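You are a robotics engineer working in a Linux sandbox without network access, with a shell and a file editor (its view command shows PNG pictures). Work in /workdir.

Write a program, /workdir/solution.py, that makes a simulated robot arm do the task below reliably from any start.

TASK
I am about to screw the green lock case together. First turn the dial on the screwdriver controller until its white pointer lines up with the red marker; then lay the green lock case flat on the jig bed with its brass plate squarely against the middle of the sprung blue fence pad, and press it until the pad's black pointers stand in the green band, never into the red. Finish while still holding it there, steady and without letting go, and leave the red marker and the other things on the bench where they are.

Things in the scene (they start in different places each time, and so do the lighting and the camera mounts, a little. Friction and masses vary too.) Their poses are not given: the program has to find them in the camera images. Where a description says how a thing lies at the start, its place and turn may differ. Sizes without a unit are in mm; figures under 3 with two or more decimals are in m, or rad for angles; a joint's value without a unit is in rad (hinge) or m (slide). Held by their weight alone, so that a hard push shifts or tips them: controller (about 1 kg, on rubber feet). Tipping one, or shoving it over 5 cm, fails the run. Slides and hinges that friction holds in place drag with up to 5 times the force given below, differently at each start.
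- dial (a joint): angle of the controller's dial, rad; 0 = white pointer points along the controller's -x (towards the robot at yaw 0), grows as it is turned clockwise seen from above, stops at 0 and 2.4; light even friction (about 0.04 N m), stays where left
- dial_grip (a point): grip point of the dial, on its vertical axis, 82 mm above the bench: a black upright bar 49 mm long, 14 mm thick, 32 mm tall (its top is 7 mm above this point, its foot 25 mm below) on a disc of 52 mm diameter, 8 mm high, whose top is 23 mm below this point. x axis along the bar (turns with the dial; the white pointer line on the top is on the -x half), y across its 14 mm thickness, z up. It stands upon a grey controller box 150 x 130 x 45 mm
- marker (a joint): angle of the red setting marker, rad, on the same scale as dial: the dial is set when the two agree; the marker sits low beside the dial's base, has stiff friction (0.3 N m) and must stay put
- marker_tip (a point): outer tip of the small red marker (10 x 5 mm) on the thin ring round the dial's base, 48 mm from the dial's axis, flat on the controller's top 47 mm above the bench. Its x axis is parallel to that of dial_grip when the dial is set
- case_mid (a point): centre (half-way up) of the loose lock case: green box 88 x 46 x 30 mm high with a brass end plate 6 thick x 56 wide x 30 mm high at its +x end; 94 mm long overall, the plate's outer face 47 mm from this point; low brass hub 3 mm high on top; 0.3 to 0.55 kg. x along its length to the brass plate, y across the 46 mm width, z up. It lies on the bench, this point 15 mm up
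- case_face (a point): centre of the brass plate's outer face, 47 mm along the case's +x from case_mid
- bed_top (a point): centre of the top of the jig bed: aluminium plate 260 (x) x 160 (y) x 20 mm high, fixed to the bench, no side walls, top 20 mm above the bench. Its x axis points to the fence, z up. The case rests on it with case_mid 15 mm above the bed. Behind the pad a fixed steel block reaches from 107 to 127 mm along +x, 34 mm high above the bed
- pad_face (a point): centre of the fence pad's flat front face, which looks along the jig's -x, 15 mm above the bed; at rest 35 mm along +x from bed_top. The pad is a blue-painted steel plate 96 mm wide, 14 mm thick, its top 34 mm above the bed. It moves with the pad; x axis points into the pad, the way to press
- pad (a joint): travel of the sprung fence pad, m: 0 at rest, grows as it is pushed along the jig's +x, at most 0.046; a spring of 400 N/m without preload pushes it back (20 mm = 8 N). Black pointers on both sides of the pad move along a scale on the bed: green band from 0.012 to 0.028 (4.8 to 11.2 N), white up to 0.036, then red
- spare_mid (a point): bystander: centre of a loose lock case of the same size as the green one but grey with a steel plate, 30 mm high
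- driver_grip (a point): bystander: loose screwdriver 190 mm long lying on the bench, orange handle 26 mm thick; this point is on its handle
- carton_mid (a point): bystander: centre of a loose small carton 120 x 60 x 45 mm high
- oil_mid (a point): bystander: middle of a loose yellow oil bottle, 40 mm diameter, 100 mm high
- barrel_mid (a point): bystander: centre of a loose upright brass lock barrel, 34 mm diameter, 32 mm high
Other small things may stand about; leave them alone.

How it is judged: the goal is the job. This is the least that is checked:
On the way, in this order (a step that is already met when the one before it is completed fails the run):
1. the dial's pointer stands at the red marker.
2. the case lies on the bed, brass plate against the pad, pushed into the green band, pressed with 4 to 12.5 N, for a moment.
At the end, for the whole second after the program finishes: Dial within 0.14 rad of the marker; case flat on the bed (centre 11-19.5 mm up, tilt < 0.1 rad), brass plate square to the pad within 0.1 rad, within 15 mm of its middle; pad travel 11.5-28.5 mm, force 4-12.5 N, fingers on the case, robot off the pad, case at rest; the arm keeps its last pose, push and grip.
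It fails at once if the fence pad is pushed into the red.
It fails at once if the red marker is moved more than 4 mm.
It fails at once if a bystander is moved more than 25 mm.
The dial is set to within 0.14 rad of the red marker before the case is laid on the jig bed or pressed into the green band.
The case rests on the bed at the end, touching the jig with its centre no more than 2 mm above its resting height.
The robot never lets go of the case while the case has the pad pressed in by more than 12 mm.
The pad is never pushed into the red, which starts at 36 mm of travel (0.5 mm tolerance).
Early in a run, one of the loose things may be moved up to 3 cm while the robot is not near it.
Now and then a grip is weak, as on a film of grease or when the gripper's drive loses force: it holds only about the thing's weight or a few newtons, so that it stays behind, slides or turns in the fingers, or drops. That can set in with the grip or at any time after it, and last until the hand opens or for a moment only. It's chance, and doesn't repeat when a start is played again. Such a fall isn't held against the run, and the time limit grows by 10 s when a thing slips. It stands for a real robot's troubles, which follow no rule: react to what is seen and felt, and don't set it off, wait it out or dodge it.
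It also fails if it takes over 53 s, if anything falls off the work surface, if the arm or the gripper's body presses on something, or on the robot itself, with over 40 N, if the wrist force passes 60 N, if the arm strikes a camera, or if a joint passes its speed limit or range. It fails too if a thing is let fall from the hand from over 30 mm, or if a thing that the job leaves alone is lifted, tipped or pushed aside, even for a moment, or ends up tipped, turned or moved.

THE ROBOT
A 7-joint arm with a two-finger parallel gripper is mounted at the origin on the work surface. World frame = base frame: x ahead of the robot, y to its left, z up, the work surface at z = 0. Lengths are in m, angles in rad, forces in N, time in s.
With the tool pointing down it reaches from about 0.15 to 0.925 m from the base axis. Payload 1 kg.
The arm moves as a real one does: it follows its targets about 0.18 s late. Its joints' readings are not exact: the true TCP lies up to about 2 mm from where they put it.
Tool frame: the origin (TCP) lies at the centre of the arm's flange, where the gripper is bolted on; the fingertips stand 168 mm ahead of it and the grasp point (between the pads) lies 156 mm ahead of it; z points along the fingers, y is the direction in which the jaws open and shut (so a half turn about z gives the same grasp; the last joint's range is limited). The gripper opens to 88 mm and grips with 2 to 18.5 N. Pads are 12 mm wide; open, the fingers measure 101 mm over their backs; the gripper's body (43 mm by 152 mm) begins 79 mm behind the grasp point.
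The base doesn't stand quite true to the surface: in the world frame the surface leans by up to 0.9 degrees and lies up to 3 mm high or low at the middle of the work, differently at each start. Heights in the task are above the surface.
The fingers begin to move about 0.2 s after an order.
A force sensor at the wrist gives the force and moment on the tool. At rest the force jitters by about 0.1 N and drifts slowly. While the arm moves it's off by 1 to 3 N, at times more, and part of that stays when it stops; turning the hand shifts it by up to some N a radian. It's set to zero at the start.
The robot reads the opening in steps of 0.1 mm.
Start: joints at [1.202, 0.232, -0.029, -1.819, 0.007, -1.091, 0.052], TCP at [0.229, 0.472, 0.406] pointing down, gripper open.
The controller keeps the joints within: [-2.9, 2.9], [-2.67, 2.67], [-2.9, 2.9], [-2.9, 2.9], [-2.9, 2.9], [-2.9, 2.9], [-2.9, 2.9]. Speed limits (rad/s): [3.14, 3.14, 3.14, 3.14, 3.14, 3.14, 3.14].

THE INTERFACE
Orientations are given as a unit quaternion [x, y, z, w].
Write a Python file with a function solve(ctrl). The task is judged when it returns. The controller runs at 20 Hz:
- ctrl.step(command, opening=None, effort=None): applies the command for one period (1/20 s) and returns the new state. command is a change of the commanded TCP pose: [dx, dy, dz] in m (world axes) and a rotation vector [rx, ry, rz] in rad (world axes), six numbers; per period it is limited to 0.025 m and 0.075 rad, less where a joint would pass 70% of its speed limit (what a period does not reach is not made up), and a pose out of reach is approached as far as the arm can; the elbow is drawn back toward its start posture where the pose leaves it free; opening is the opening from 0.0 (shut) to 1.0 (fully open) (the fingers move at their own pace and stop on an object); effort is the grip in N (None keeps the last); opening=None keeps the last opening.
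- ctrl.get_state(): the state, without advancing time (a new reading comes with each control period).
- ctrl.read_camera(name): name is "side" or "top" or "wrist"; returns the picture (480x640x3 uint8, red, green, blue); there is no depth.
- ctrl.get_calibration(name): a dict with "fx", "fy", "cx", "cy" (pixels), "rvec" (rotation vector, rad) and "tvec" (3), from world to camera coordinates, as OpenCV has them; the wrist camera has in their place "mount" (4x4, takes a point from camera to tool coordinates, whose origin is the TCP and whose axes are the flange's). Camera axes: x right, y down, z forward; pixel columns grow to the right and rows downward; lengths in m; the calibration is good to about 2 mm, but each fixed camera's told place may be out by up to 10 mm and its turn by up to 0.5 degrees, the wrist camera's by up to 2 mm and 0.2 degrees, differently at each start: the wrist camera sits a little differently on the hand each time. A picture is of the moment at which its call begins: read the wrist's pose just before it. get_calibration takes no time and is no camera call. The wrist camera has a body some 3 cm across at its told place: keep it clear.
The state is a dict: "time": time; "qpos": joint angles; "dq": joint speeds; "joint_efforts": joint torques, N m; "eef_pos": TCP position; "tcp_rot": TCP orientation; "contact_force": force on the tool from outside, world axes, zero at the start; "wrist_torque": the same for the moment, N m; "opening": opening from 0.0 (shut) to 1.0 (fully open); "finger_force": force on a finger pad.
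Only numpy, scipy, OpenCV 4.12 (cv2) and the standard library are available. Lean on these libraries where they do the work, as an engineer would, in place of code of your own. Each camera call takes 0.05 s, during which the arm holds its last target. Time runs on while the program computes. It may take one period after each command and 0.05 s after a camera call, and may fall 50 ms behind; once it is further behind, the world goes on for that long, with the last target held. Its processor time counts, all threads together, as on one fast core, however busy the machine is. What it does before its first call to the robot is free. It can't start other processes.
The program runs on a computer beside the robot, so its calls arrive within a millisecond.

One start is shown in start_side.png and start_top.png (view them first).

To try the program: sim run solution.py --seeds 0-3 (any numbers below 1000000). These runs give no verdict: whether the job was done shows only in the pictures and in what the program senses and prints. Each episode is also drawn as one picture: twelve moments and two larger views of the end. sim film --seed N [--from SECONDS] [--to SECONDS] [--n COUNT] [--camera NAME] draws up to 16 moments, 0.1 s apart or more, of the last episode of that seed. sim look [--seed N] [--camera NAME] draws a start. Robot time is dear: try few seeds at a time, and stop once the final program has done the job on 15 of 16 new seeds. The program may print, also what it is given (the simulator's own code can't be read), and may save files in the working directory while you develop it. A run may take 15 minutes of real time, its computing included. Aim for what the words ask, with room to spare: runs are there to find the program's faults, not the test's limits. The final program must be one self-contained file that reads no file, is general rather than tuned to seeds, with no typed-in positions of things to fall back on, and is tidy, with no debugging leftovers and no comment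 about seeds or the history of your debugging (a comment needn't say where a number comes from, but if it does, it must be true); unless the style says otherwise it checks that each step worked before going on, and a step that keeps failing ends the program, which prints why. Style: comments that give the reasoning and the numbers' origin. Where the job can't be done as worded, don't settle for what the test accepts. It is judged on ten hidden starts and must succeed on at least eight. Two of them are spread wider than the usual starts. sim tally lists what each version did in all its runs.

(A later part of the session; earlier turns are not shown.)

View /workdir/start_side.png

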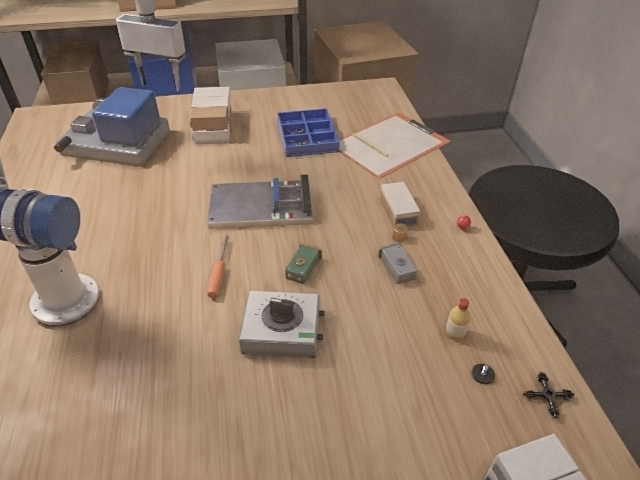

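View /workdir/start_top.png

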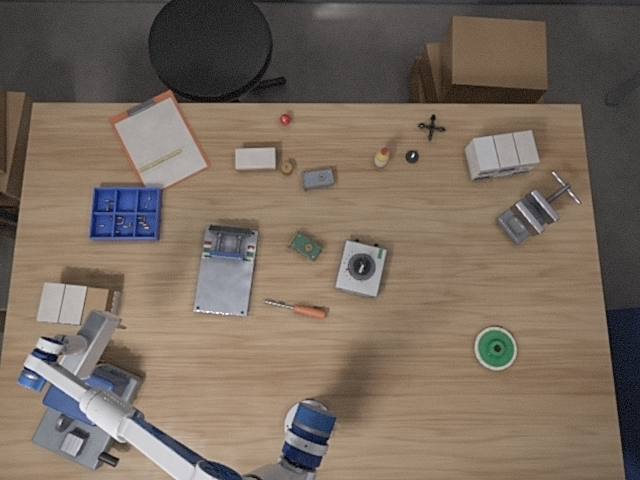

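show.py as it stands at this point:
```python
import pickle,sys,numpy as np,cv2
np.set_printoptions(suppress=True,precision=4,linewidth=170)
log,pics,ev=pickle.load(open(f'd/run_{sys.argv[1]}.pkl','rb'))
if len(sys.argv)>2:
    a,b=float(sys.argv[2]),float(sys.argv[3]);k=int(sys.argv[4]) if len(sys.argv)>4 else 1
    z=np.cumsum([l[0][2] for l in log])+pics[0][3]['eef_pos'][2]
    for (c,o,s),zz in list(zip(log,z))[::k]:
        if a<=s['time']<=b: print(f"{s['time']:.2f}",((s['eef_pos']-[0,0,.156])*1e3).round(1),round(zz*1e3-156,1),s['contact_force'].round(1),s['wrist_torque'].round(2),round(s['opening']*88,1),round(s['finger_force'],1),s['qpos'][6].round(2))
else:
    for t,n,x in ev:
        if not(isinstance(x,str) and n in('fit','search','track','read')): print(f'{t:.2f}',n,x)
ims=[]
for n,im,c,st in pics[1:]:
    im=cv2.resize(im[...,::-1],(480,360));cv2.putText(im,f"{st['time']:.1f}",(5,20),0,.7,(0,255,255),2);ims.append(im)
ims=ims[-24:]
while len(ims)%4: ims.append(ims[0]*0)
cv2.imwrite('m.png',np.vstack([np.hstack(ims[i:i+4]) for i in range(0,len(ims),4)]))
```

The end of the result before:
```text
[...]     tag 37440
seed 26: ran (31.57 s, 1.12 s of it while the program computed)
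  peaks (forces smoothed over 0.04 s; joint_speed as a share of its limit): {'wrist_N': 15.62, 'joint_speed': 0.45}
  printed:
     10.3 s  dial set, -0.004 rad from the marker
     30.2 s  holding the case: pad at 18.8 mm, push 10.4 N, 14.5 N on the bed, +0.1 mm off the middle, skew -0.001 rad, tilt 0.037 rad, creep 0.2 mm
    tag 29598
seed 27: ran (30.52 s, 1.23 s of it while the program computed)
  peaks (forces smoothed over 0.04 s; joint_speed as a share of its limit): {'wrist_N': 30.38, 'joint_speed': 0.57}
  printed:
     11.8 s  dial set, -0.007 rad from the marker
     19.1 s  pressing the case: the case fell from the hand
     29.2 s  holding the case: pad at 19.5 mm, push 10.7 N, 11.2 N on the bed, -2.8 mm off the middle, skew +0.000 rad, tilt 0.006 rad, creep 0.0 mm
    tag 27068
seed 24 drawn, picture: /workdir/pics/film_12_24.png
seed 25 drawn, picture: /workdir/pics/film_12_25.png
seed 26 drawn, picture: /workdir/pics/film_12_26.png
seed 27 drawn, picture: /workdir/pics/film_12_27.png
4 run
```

```bash
cd /workdir; python3 show.py 37440 7.5 10.5 2; python3 show.py 29598 | tail -32;python3 show.py 29598 26.5 31 3; python3 show.py 27068 | tail -40; python3 show.py 27068 15 25.5 2
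```

View /workdir/m.png

```text
7.58 [ 580.  -326.2   78.3] 78.7 [-0.3  0.6  0.3] [-0.01 -0.01  0.  ] 15.8 0.0 -0.63
7.68 [ 579.9 -326.2   78.4] 78.7 [-0.1  0.4 -0.8] [-0.11 -0.03 -0.  ] 13.8 18.5 -0.62
7.78 [ 580.  -326.1   78.4] 78.7 [ 0.1 -0.  -1.6] [-0.16 -0.09  0.05] 13.8 18.5 -0.62
7.88 [ 579.9 -326.1   78.4] 78.7 [-0.1 -1.  -1.8] [-0.26 -0.05  0.18] 13.8 18.6 -0.6
7.98 [ 579.5 -325.8   78.5] 78.7 [-0.   0.2 -4.2] [-0.17 -0.01  0.19] 13.8 18.6 -0.55
8.08 [ 579.1 -325.4   78.5] 78.7 [ 1.  -0.3 -3.3] [-0.23 -0.09  0.19] 13.8 18.6 -0.47
8.18 [ 579.1 -325.4   78.4] 78.7 [ 0.2  0.  -3.4] [-0.22 -0.09  0.17] 13.8 18.6 -0.37
8.28 [ 579.1 -325.3   78.4] 78.7 [ 0.7  0.2 -2.4] [-0.23 -0.06  0.18] 13.8 18.6 -0.26
8.38 [ 579.1 -325.2   78.4] 78.7 [ 0.3  0.5 -3.4] [-0.23 -0.03  0.19] 13.8 18.6 -0.14
8.48 [ 579.2 -325.2   78.4] 78.7 [-0.2  0.4 -2.7] [-0.25  0.    0.19] 13.8 18.6 -0.02
8.58 [ 579.2 -325.1   78.5] 78.7 [ 0.4  1.  -2.8] [-0.23  0.01  0.18] 13.8 18.6 0.1
8.68 [ 579.3 -325.    78.5] 78.7 [ 0.5  0.6 -1.8] [-0.23  0.03  0.19] 13.8 18.6 0.22
8.78 [ 579.4 -324.9   78.5] 78.7 [ 0.1  0.7 -2.2] [-0.21  0.04  0.19] 13.8 18.6 0.33
8.88 [ 579.5 -324.9   78.4] 78.7 [ 1.2  0.4 -2.5] [-0.2   0.06  0.19] 13.8 18.6 0.42
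8.98 [ 579.5 -324.9   78.5] 78.7 [ 0.8  1.2 -2.6] [-0.18  0.06  0.19] 13.8 18.6 0.48
9.08 [ 579.7 -324.8   78.4] 78.7 [0.4 1.9 0.9] [0.05 0.12 0.17] 13.8 18.6 0.51
9.18 [ 580.  -325.    78.4] 78.7 [-0.5  1.6 -1.6] [-0.06  0.23  0.13] 13.8 18.6 0.52
9.28 [ 580.2 -325.4   78.4] 78.7 [-0.6  2.1 -1.6] [0.02 0.26 0.12] 13.8 18.6 0.54
9.38 [ 580.2 -325.7   78.4] 78.7 [-0.2  2.  -2. ] [0.01 0.2  0.1 ] 13.8 18.6 0.54
9.48 [ 580.1 -325.8   78.4] 78.7 [ 0.   2.1 -2.6] [0.   0.17 0.1 ] 13.8 18.6 0.55
9.58 [ 580.2 -327.1   79.9] 78.7 [-0.   0.5 -0. ] [-0.  0.  0.] 25.4 0.0 0.56
9.68 [ 580.1 -327.6   80.4] 78.7 [-0.1  0.4  0.2] [-0.02 -0.   -0.01] 34.7 0.0 0.56
9.78 [ 580.  -327.1   79.9] 78.7 [0.1 0.4 0. ] [0.   0.01 0.  ] 35.9 0.0 0.57
9.88 [ 580.  -326.7   79.5] 82.2 [0.2 0.3 0.1] [-0.01  0.01  0.01] 36.0 0.0 0.57
9.98 [ 579.9 -326.3   81.1] 99.8 [ 0.1  0.5 -0.1] [-0.02  0.01 -0.02] 36.0 0.0 0.58
10.08 [ 578.9 -325.8   90.6] 124.4 [-0.2  0.7 -0.2] [-0.01  0.02 -0.01] 36.0 0.0 0.59
10.18 [ 579.5 -326.1  110. ] 135.0 [ 0.8  0.5 -0.4] [-0.01  0.01 -0.  ] 36.0 0.0 0.59
10.28 [ 579.9 -326.1  126.3] 135.0 [0.1 0.9 0.8] [-0.02 -0.02 -0.  ] 36.0 0.0 0.6
10.38 [ 576.8 -322.5  133.5] 135.0 [ 0.9 -0.4  0.5] [-0.04 -0.03 -0.01] 36.0 0.0 0.61
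10.48 [ 566.6 -311.1  134.8] 135.0 [-0.7 -0.1  0.3] [-0.02 -0.01  0.  ] 47.5 0.0 0.62
15.53 fit [ 0.525  -0.0092  0.0206 -2.8686 -0.026  -0.    ]
15.53 track [ 0.001  -0.     -0.0003 -0.0077 -3.1456 -0.026  -0.    ]
15.53 carry >
18.73 fit [ 0.4361  0.2951  0.0508 -6.1515 -0.0122  0.    ]
18.73 track [ 0.0008  0.0004 -0.0003 -0.0077 -3.1409 -0.0122  0.    ]
18.73 carry 0.0008
18.73 let_go >
18.73 lower >
19.88 set_jaws >
20.38 pick >
23.82 search [0.4361 0.2951 0.045  0.     0.     0.    ]
23.82 fit [ 0.4365  0.2956  0.0285  0.1352 -0.0063 -0.0347]
25.43 set_jaws >
25.82 fit [0.4357 0.2956 0.0309 0.1234 0.0395 0.    ]
25.82 track [ 0.0045 -0.0009  0.0001 -0.0057 -0.012   0.0395  0.    ]
26.38 fit [0.4348 0.295  0.0402 0.1231 0.042  0.    ]
26.38 track [ 0.0004 -0.0011  0.     -0.0059 -0.0121  0.042   0.    ]
26.38 carry >
26.77 fit [0.436  0.2958 0.0412 0.1277 0.0409 0.    ]
26.77 track [ 0.0002 -0.001   0.0001 -0.0058 -0.0131  0.0409  0.    ]
26.77 carry 0.0002
26.77 lay >
26.93 lower >
27.98 fit [0.4372 0.2957 0.031  0.1305 0.0415 0.    ]
27.98 track [ 0.0002 -0.001   0.0001 -0.0056 -0.0119  0.0415  0.    ]
27.98 press >
27.98 slide >
29.77 fit [0.4769 0.3008 0.0308 0.1283 0.0395 0.    ]
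29.77 track [ 0.0002 -0.001   0.0001 -0.0057 -0.0144  0.0395  0.    ]
29.77 confirm >
30.23 fit [0.477  0.301  0.0309 0.1283 0.0372 0.    ]
30.23 track [ 0.0002 -0.001   0.0002 -0.0056 -0.0145  0.0372  0.    ]
26.57 [436.4 295.5  46.6] 46.5 [ 0.1 -0.3 -4.5] [-0.01  0.    0.  ] 45.8 18.5 0.42
26.73 [436.8 295.7  46.9] 46.5 [-0.1 -0.1 -4.6] [-0.02  0.01  0.02] 45.8 18.5 0.42
26.93 [437.2 296.   47.2] 46.5 [ 0.1 -0.1 -4.4] [0.   0.01 0.03] 45.8 18.5 0.43
27.07 [437.6 295.8  47. ] 46.5 [-0.2 -0.2 -4.6] [-0.   -0.01  0.  ] 45.8 18.5 0.43
27.23 [437.8 295.8  46.4] 41.1 [-0.  -0.2 -4. ] [-0.01  0.02  0.  ] 45.8 18.5 0.43
27.38 [437.6 295.7  43.2] 39.6 [-0.  -0.1 -4.4] [-0.01  0.01  0.  ] 45.8 18.5 0.43
27.52 [437.6 295.6  40.7] 38.1 [ 0.   0.2 -4.6] [-0.01 -0.    0.  ] 45.8 18.5 0.44
27.68 [437.6 295.7  38.9] 36.6 [-0.1  0.1 -4.4] [-0.    0.02  0.  ] 45.8 18.5 0.44
27.82 [437.6 295.6  37.2] 35.1 [ 0.2  0.1 -4.6] [-0.01  0.01  0.  ] 45.8 18.5 0.44
27.98 [437.9 295.7  36.6] 35.6 [-1.6 -0.6  3.6] [-0.17  0.27 -0.01] 45.8 18.5 0.44
28.18 [438.6 295.9  36.6] 35.9 [-1.9 -0.6  4.9] [-0.19  0.37 -0.  ] 45.8 18.5 0.45
28.32 [441.9 296.2  36.6] 35.9 [-1.8  0.1  3. ] [-0.14  0.26 -0.02] 45.8 18.5 0.45
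28.48 [447.2 296.9  36.5] 35.9 [-1.4  0.3  3.2] [-0.14  0.28 -0.01] 45.8 18.5 0.44
28.62 [452.4 297.6  36.5] 35.9 [-1.8 -0.2  4.2] [-0.14  0.3  -0.02] 45.8 18.5 0.44
28.77 [457.6 298.3  36.5] 36.0 [-2.   0.   4.5] [-0.14  0.31 -0.01] 45.8 18.5 0.44
28.93 [462.3 298.9  36.5] 36.1 [-3.7 -1.2  6.8] [-0.15  0.62 -0.04] 45.8 18.5 0.44
29.07 [466.5 299.5  36.5] 36.5 [-5.6 -0.8  7.6] [-0.14  0.89 -0.1 ] 45.8 18.5 0.44
29.23 [470.8 300.2  36.5] 36.9 [-7.4 -1.8  8.5] [-0.1   1.15 -0.13] 45.8 18.5 0.44
29.38 [475.  300.8  36.5] 37.3 [-9.  -2.   8.8] [-0.08  1.38 -0.17] 45.8 18.5 0.44
29.52 [478.5 301.3  36.5] 37.8 [-9.8 -2.   8.5] [-0.08  1.55 -0.2 ] 45.8 18.5 0.44
29.68 [479.4 301.5  36.5] 38.2 [-9.5 -2.   7.1] [-0.05  1.51 -0.19] 45.8 18.5 0.44
29.88 [479.5 301.6  36.5] 38.4 [-9.9 -2.2  8.3] [-0.05  1.57 -0.17] 45.8 18.5 0.44
30.02 [479.6 301.6  36.4] 38.4 [-10.4  -2.2  10. ] [-0.03  1.65 -0.19] 45.8 18.5 0.44
30.18 [479.7 301.7  36.4] 38.4 [-10.6  -2.5  11.4] [-0.09  1.74 -0.19] 45.8 18.5 0.44
14.18 search [ 0.6244 -0.0212  0.0267  0.7854  0.      0.    ]
14.18 fit [ 0.6249 -0.0224  0.0169  0.6842 -0.013   0.0252]
14.92 search [ 0.6249 -0.0224  0.0267  0.7854  0.      0.    ]
14.92 fit [ 0.6245 -0.0224  0.0161  0.6843 -0.0084  0.0436]
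16.40 set_jaws >
16.80 fit [ 0.6246 -0.0225  0.016   0.6875 -0.0105  0.    ]
16.80 track [ 0.001   0.0004 -0.0002 -0.0085  0.0033 -0.0105  0.    ]
17.35 fit [ 0.6246 -0.0222  0.0249  0.6859 -0.0106  0.    ]
17.35 track [ 0.0002  0.0003 -0.0001 -0.0087  0.0015 -0.0106  0.    ]
17.35 carry >
19.10 let_go >
19.10 set_jaws >
19.50 pick >
20.70 search [ 0.4421 -0.3555  0.0467  0.2618  0.      0.    ]
20.70 fit [ 0.4444 -0.3557  0.0332  0.3118 -0.0306  0.0273]
21.69 search [ 0.4419 -0.3557  0.0467  0.2618  0.      0.    ]
21.69 fit [ 0.4437 -0.3561  0.0316  0.3088 -0.0244  0.0138]
23.07 set_jaws >
23.48 fit [ 0.444  -0.3564  0.032   0.312  -0.0144  0.    ]
23.48 track [ 0.0018 -0.     -0.0001 -0.0082  0.0033 -0.0144  0.    ]
24.07 fit [ 0.4432 -0.356   0.0406  0.3129 -0.0099  0.    ]
24.07 track [ 0.0005 -0.0002 -0.0001 -0.0085  0.0041 -0.0099  0.    ]
24.07 carry >
25.18 fit [ 0.4324 -0.3404  0.041  -0.1037 -0.0015  0.    ]
25.18 track [ 0.0012 -0.0006 -0.0002 -0.0092  0.0022 -0.0015  0.    ]
25.18 carry 0.0012
25.18 lay >
25.32 lower >
26.32 fit [ 0.4336 -0.3399  0.0315 -0.1001 -0.0031  0.    ]
26.32 track [ 0.0005 -0.0005 -0.0002 -0.0089  0.0033 -0.0031  0.    ]
26.32 press >
26.32 slide >
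28.12 fit [ 0.4723 -0.3461  0.0321 -0.1034 -0.0054  0.    ]
28.12 track [ 0.0005 -0.0003 -0.0002 -0.0086  0.0046 -0.0054  0.    ]
28.12 slide >
28.73 fit [ 0.475  -0.3466  0.032  -0.1012 -0.006   0.    ]
28.73 track [ 0.0002 -0.0004 -0.0002 -0.0086  0.0072 -0.006   0.    ]
28.73 confirm >
29.18 fit [ 0.4752 -0.3466  0.032  -0.1011 -0.0057  0.    ]
29.18 track [ 0.     -0.0004 -0.0002 -0.0086  0.0073 -0.0057  0.    ]
15.15 [595.7 -68.  135.4] 132.2 [-1.  -0.7  0. ] [-0.01  0.02  0.01] 88.1 0.0 -0.69
15.25 [598.6 -63.7 134. ] 125.6 [-0.9 -0.5  0.4] [-0.04  0.04 -0.01] 88.1 0.0 -0.68
15.35 [606.9 -51.3 129.9] 120.9 [-0.2 -0.9  1. ] [-0.03  0.03 -0.  ] 76.5 0.0 -0.66
15.45 [616.4 -36.6 124.6] 117.1 [0.6 0.2 0.3] [ 0.   -0.   -0.01] 62.3 0.0 -0.63
15.55 [622.1 -26.7 119.7] 102.6 [-0.7 -0.3 -0.2] [-0.01  0.01 -0.  ] 59.6 0.0 -0.62
15.65 [624.8 -22.2 110.9] 85.1 [-0.9 -0.5  0.4] [-0.01  0.02 -0.02] 59.4 0.0 -0.62
15.75 [625.4 -21.9  96.6] 67.7 [-0.4 -0.6  0.8] [-0.02  0.01 -0.  ] 59.4 0.0 -0.61
15.85 [625.  -22.5  79.4] 50.3 [-0.6 -0.4  0.2] [-0.02  0.04 -0.  ] 59.4 0.0 -0.61
15.95 [625.  -22.7  62.1] 32.9 [-0.8 -0.1 -0.3] [-0.02  0.02 -0.01] 59.4 0.0 -0.61
16.05 [624.9 -22.6  45.1] 24.1 [-1.1 -0.4  0.5] [-0.01  0.   -0.01] 59.4 0.0 -0.61
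16.15 [624.5 -22.7  32.1] 24.1 [-0.5 -0.9 -0.6] [-0.01  0.01 -0.  ] 59.4 0.0 -0.61
16.25 [624.5 -22.6  26.7] 24.1 [-0.5 -0.5 -0.3] [-0.01  0.02  0.  ] 59.4 0.0 -0.61
16.35 [624.7 -22.6  25.6] 24.1 [-0.6 -0.5  0.2] [-0.02  0.02 -0.  ] 59.4 0.0 -0.61
16.45 [624.6 -22.5  25.2] 24.1 [-0.7 -0.5  0.1] [-0.03  0.03  0.  ] 59.4 0.0 -0.61
16.55 [624.4 -22.5  25. ] 24.1 [-0.7 -0.5  0.1] [-0.02  0.03  0.  ] 59.4 0.0 -0.62
16.65 [624.2 -22.5  24.6] 24.1 [-0.6 -0.6  0.2] [-0.02  0.04 -0.  ] 55.3 0.0 -0.62
16.75 [624.2 -22.6  24.5] 24.1 [-0.5 -0.1  1. ] [0.03 0.02 0.01] 45.8 18.5 -0.62
16.90 [624.2 -22.6  24.5] 26.6 [-1.  -0.5  1. ] [-0.04  0.08 -0.  ] 45.8 18.5 -0.62
17.00 [623.9 -22.5  24.6] 34.1 [-0.  -0.4 -3. ] [-0.02 -0.04 -0.01] 45.8 18.5 -0.62
17.10 [623.3 -22.2  27.6] 34.1 [-0.8 -0.6 -2.9] [-0.02  0.05  0.01] 45.8 18.5 -0.62
17.20 [624.1 -22.3  31.5] 34.1 [-0.1 -0.4 -2.5] [-0.01 -0.03 -0.01] 45.8 18.5 -0.63
17.30 [624.4 -22.4  33.2] 34.1 [-0.3 -0.  -2.8] [-0. -0.  0.] 45.8 18.5 -0.63
17.45 [624.4 -22.5  33.9] 37.0 [-0.3 -0.5 -3. ] [-0.01 -0.01  0.  ] 45.8 18.5 -0.63
17.55 [624.2 -22.5  35.7] 51.5 [-0.  -0.3 -3.4] [-0.01  0.01  0.  ] 45.8 18.5 -0.63
17.65 [624.  -22.5  44.3] 71.7 [-0.6 -0.9 -4. ] [-0.01  0.03 -0.01] 45.8 18.5 -0.63
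17.75 [624.6 -22.6  60.4] 80.4 [-0.9 -0.4 -3.1] [-0.01  0.03  0.01] 45.8 18.5 -0.63
17.85 [625.1 -22.8  74. ] 79.8 [-0.8  0.1 -2.4] [ 0.02 -0.01  0.01] 45.8 18.5 -0.64
17.95 [622.7 -26.3  79.5] 78.4 [ 0.1  0.9 -2.8] [ 0.09 -0.1   0.01] 45.8 18.5 -0.64
18.05 [613.6 -40.6  79.4] 76.8 [ 0.7 -0.3 -4. ] [ 0.07 -0.02  0.01] 45.8 18.5 -0.63
18.15 [599.7 -63.9  77.7] 75.2 [-0.3 -1.2 -2.8] [0.01 0.01 0.01] 45.8 18.5 -0.63
18.25 [584.8 -89.5  76.4] 73.6 [-0.7 -0.7 -4.1] [-0.01  0.03  0.01] 45.8 18.5 -0.62
18.35 [ 569.8 -114.8   75. ] 72.0 [-0.6 -1.4 -3.6] [ 0.    0.02 -0.01] 45.8 18.5 -0.62
18.45 [ 554.5 -140.1   73.5] 70.4 [-1.  -0.4 -2.5] [-0.01  0.03  0.01] 45.8 18.5 -0.61
18.55 [ 539.2 -165.5   71.9] 68.8 [-0.3 -0.8 -3.1] [-0.02  0.03 -0.01] 45.8 18.5 -0.61
18.65 [ 523.8 -190.7   70.3] 67.2 [-0.  -1.1 -2.2] [-0.03  0.02 -0.  ] 45.8 18.5 -0.61
18.75 [ 508.5 -216.1   68.8] 65.6 [-0.  -0.6 -3.7] [-0.01  0.04 -0.03] 45.8 18.5 -0.61
18.85 [ 493.  -241.3   67.5] 64.0 [-1.3 -1.  -3.5] [-0.03  0.05 -0.01] 45.8 18.5 -0.61
18.95 [ 477.8 -266.6   67. ] 62.4 [-1.2 -0.6 -2.5] [-0.03  0.06 -0.01] 45.8 18.5 -0.61
19.05 [ 464.8 -284.9   64.1] 61.0 [ 1.1 15.9  0.1] [ 3.   -0.46  0.87] 47.7 20.8 -0.62
19.15 [ 455.3 -300.3   61.1] 60.6 [ 4.7 19.8  0.9] [ 3.79 -1.37  1.25] 53.8 25.2 -0.62
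19.25 [ 449.3 -310.2   59.4] 60.6 [ 6.3 25.1  1.1] [ 4.73 -1.69  1.57] 59.4 28.3 -0.63
19.35 [ 447.5 -313.    58.9] 60.6 [ 7.  28.3  2.2] [ 5.31 -1.78  1.81] 61.0 30.3 -0.63
19.45 [ 447.3 -313.7   58.5] 60.6 [ 5.5 28.   2.3] [ 5.24 -1.63  1.8 ] 61.4 30.3 -0.62
19.55 [ 447.3 -314.    58.2] 63.6 [ 5.5 28.8  3. ] [ 5.41 -1.59  1.85] 61.5 30.8 -0.62
19.65 [ 447.3 -314.    59.2] 78.4 [ 7.1 26.9  1. ] [ 5.08 -1.79  1.71] 61.5 29.6 -0.61
19.75 [ 445.  -314.1   66.3] 105.2 [ 5.2 24.7 -4.7] [ 4.72 -1.14  1.5 ] 61.5 27.9 -0.61
19.85 [ 438.2 -327.4   86.7] 126.1 [-2.5 -0.7 -0.5] [-0.1   0.09  0.  ] 59.0 0.0 -0.59
19.95 [ 434.4 -337.   111.7] 135.0 [-1.3 -0.7  0.1] [-0.05  0.08 -0.02] 58.2 0.0 -0.58
20.05 [ 433.  -338.2  126.9] 135.0 [-1.4 -1.5  0.3] [-0.06  0.05 -0.01] 58.0 0.0 -0.58
20.15 [ 430.8 -335.7  133.3] 135.0 [-1.4 -2.   0.4] [-0.04  0.04 -0.02] 58.0 0.0 -0.58
20.25 [ 423.6 -326.9  134.5] 135.0 [-1.4 -0.3  0.1] [-0.04  0.05 -0.  ] 69.6 0.0 -0.6
20.35 [ 414.4 -317.3  134.9] 135.0 [-2.  -0.6 -0.2] [-0.02  0.07 -0.  ] 84.6 0.0 -0.62
20.45 [ 409.7 -311.6  135.3] 135.0 [-1.4 -0.5 -0.5] [-0.01  0.04 -0.01] 87.5 0.0 -0.63
20.55 [ 408.8 -309.2  135.5] 135.0 [-1.4 -0.8 -0.2] [-0.03  0.05 -0.  ] 87.9 0.0 -0.64
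20.65 [ 409.  -308.   135.4] 135.0 [-1.  -0.8  0. ] [-0.02  0.05  0.  ] 88.1 0.0 -0.64
20.89 [ 408.7 -307.7  135.3] 135.0 [-1.4 -1.   0.1] [-0.03  0.04  0.  ] 88.1 0.0 -0.64
20.99 [ 407.8 -309.4  135.3] 135.0 [-1.7 -0.8  0.1] [-0.    0.05 -0.02] 88.1 0.0 -0.65
21.09 [ 406.6 -318.6  135.8] 135.0 [-1.8  0.1 -0.1] [ 0.01  0.04 -0.01] 88.1 0.0 -0.71
21.19 [ 405.3 -338.3  136.2] 135.0 [-1.1 -0.2  0.5] [-0.01  0.04 -0.  ] 88.1 0.0 -0.81
21.29 [ 403.2 -361.   136.2] 135.0 [-2.3 -1.7  0.8] [-0.05  0.05 -0.  ] 88.1 0.0 -0.91
21.39 [ 401.1 -377.2  135.9] 135.0 [-1.7 -1.2 -0.7] [-0.05  0.04  0.  ] 88.1 0.0 -0.99
21.49 [ 399.9 -384.1  135.8] 135.0 [-1.4 -1.   0.2] [-0.03  0.05 -0.01] 88.1 0.0 -1.02
21.59 [ 399.9 -386.2  135.7] 135.0 [-1.  -0.7  0.2] [-0.02  0.02  0.  ] 88.1 0.0 -1.03
21.69 [ 400.3 -386.8  135.7] 135.0 [-0.7 -0.5  0. ] [-0.03  0.03 -0.02] 88.1 0.0 -1.04
21.93 [ 400.8 -387.2  135.4] 132.2 [-1.  -0.7 -0.1] [-0.02  0.05 -0.  ] 88.1 0.0 -1.04
22.02 [ 404.3 -385.   133.9] 125.6 [-1.5 -1.6  0.3] [-0.04  0.07 -0.01] 88.1 0.0 -1.03
22.12 [ 416.5 -376.5  129.7] 120.9 [-2.  -0.4  0.2] [-0.04  0.04 -0.01] 76.5 0.0 -1.0
22.23 [ 431.1 -365.9  124.6] 117.0 [-0.6 -0.3 -0.5] [-0.01  0.02 -0.  ] 61.6 0.0 -0.97
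22.32 [ 439.8 -359.4  119.9] 102.1 [-0.1 -0.4  0.4] [-0.    0.02 -0.  ] 58.8 0.0 -0.95
22.43 [ 443.5 -358.   111.3] 84.3 [-1.1 -0.2  0.2] [-0.02  0.02 -0.01] 58.4 0.0 -0.94
22.52 [ 443.9 -357.4   95.9] 66.4 [-1.9 -0.5 -0.2] [-0.01  0.04 -0.01] 58.4 0.0 -0.94
22.62 [ 444.  -357.    78.5] 48.5 [-0.6 -0.9 -0.1] [-0.02  0.05  0.01] 58.4 0.0 -0.94
22.73 [ 444.3 -356.6   61.2] 39.6 [-1.3 -0.5  0.1] [-0.02  0.03 -0.01] 58.4 0.0 -0.94
22.82 [ 444.2 -356.    47.9] 39.6 [-1.4 -0.9 -0.7] [-0.02  0.04 -0.01] 58.4 0.0 -0.94
22.93 [ 444.3 -355.7   42.3] 39.6 [-0.9 -1.  -0.2] [-0.01  0.03  0.  ] 58.4 0.0 -0.94
23.02 [ 444.3 -356.    41.1] 39.6 [-1.  -0.8 -0.3] [-0.02  0.04 -0.  ] 58.4 0.0 -0.94
23.12 [ 444.2 -356.2   40.8] 39.6 [-0.8 -0.7  0. ] [-0.02  0.03 -0.01] 58.4 0.0 -0.94
23.23 [ 444.  -356.2   40.6] 39.6 [-0.7 -0.6 -0. ] [-0.02  0.03 -0.01] 58.4 0.0 -0.94
23.32 [ 443.9 -356.3   40.3] 39.6 [-0.9 -0.7  0.1] [-0.02  0.02 -0.  ] 54.3 0.0 -0.94
23.43 [ 443.9 -356.3   40.2] 39.6 [-0.7 -0.6  0.8] [0.02 0.03 0.  ] 45.8 18.5 -0.94
23.57 [ 443.8 -356.3   40.2] 42.1 [-0.7 -0.5  1. ] [0.05 0.01 0.01] 45.8 18.5 -0.94
23.68 [ 443.6 -356.1   40.3] 49.6 [-1.1 -0.2 -3.3] [-0.01 -0.02 -0.01] 45.8 18.5 -0.94
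23.77 [ 442.8 -355.5   43.3] 49.6 [-1.  -0.5 -3.1] [-0.02  0.01  0.  ] 45.8 18.5 -0.94
23.88 [ 442.6 -355.4   46.5] 49.6 [-0.7 -0.5 -3.1] [-0.01  0.04 -0.  ] 45.8 18.5 -0.94
23.98 [ 443.  -355.7   48.3] 49.6 [-1.  -0.8 -2.8] [-0.03  0.04 -0.  ] 45.8 18.5 -0.94
24.07 [ 443.4 -355.9   49.1] 49.6 [-1.3 -0.7 -3. ] [-0.02  0.04  0.01] 45.8 18.5 -0.94
24.23 [ 443.5 -356.1   49.5] 49.6 [-0.9 -0.7 -2.9] [-0.03  0.05 -0.01] 45.8 18.5 -0.94
24.32 [ 443.8 -355.3   49.8] 49.6 [-0.9 -0.7 -2.9] [-0.01  0.01  0.  ] 45.8 18.5 -0.92
24.43 [ 443.  -353.8   50.4] 49.6 [-1.  -0.2 -3.3] [-0.04  0.01 -0.01] 45.8 18.5 -0.87
24.52 [ 440.6 -350.1   50.4] 49.6 [-0.9 -0.3 -2.8] [-0.02  0.03 -0.01] 45.8 18.5 -0.79
24.62 [ 437.8 -345.9   50.4] 49.6 [-1.4 -0.9 -2.7] [-0.01  0.05 -0.  ] 45.8 18.5 -0.71
24.73 [ 435.9 -342.6   50.3] 49.6 [-1.2 -1.8 -3.2] [-0.01  0.07 -0.01] 45.8 18.5 -0.64
24.82 [ 434.9 -340.9   50.4] 49.6 [-1.6 -0.9 -3. ] [-0.02  0.06 -0.01] 45.8 18.5 -0.6
24.93 [ 434.3 -340.2   50.3] 49.6 [-1.5 -0.9 -3.1] [-0.03  0.06 -0.01] 45.8 18.5 -0.59
25.02 [ 433.8 -339.9   50.2] 49.6 [-1.3 -0.4 -2.8] [-0.01  0.05 -0.01] 45.8 18.5 -0.58
25.12 [ 433.1 -340.1   50.3] 49.6 [-1.4 -0.7 -2.8] [-0.03  0.04 -0.01] 45.8 18.5 -0.57
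25.27 [ 433.2 -339.7   50.1] 49.6 [-1.4 -0.6 -2.9] [-0.02  0.05 -0.01] 45.8 18.5 -0.57
25.38 [ 433.4 -339.6   50. ] 49.6 [-1.5 -0.6 -2.8] [-0.01  0.07  0.  ] 45.8 18.5 -0.57
25.48 [ 433.7 -339.5   50. ] 49.6 [-1.4 -0.6 -2.8] [-0.02  0.04 -0.01] 45.8 18.5 -0.57
```

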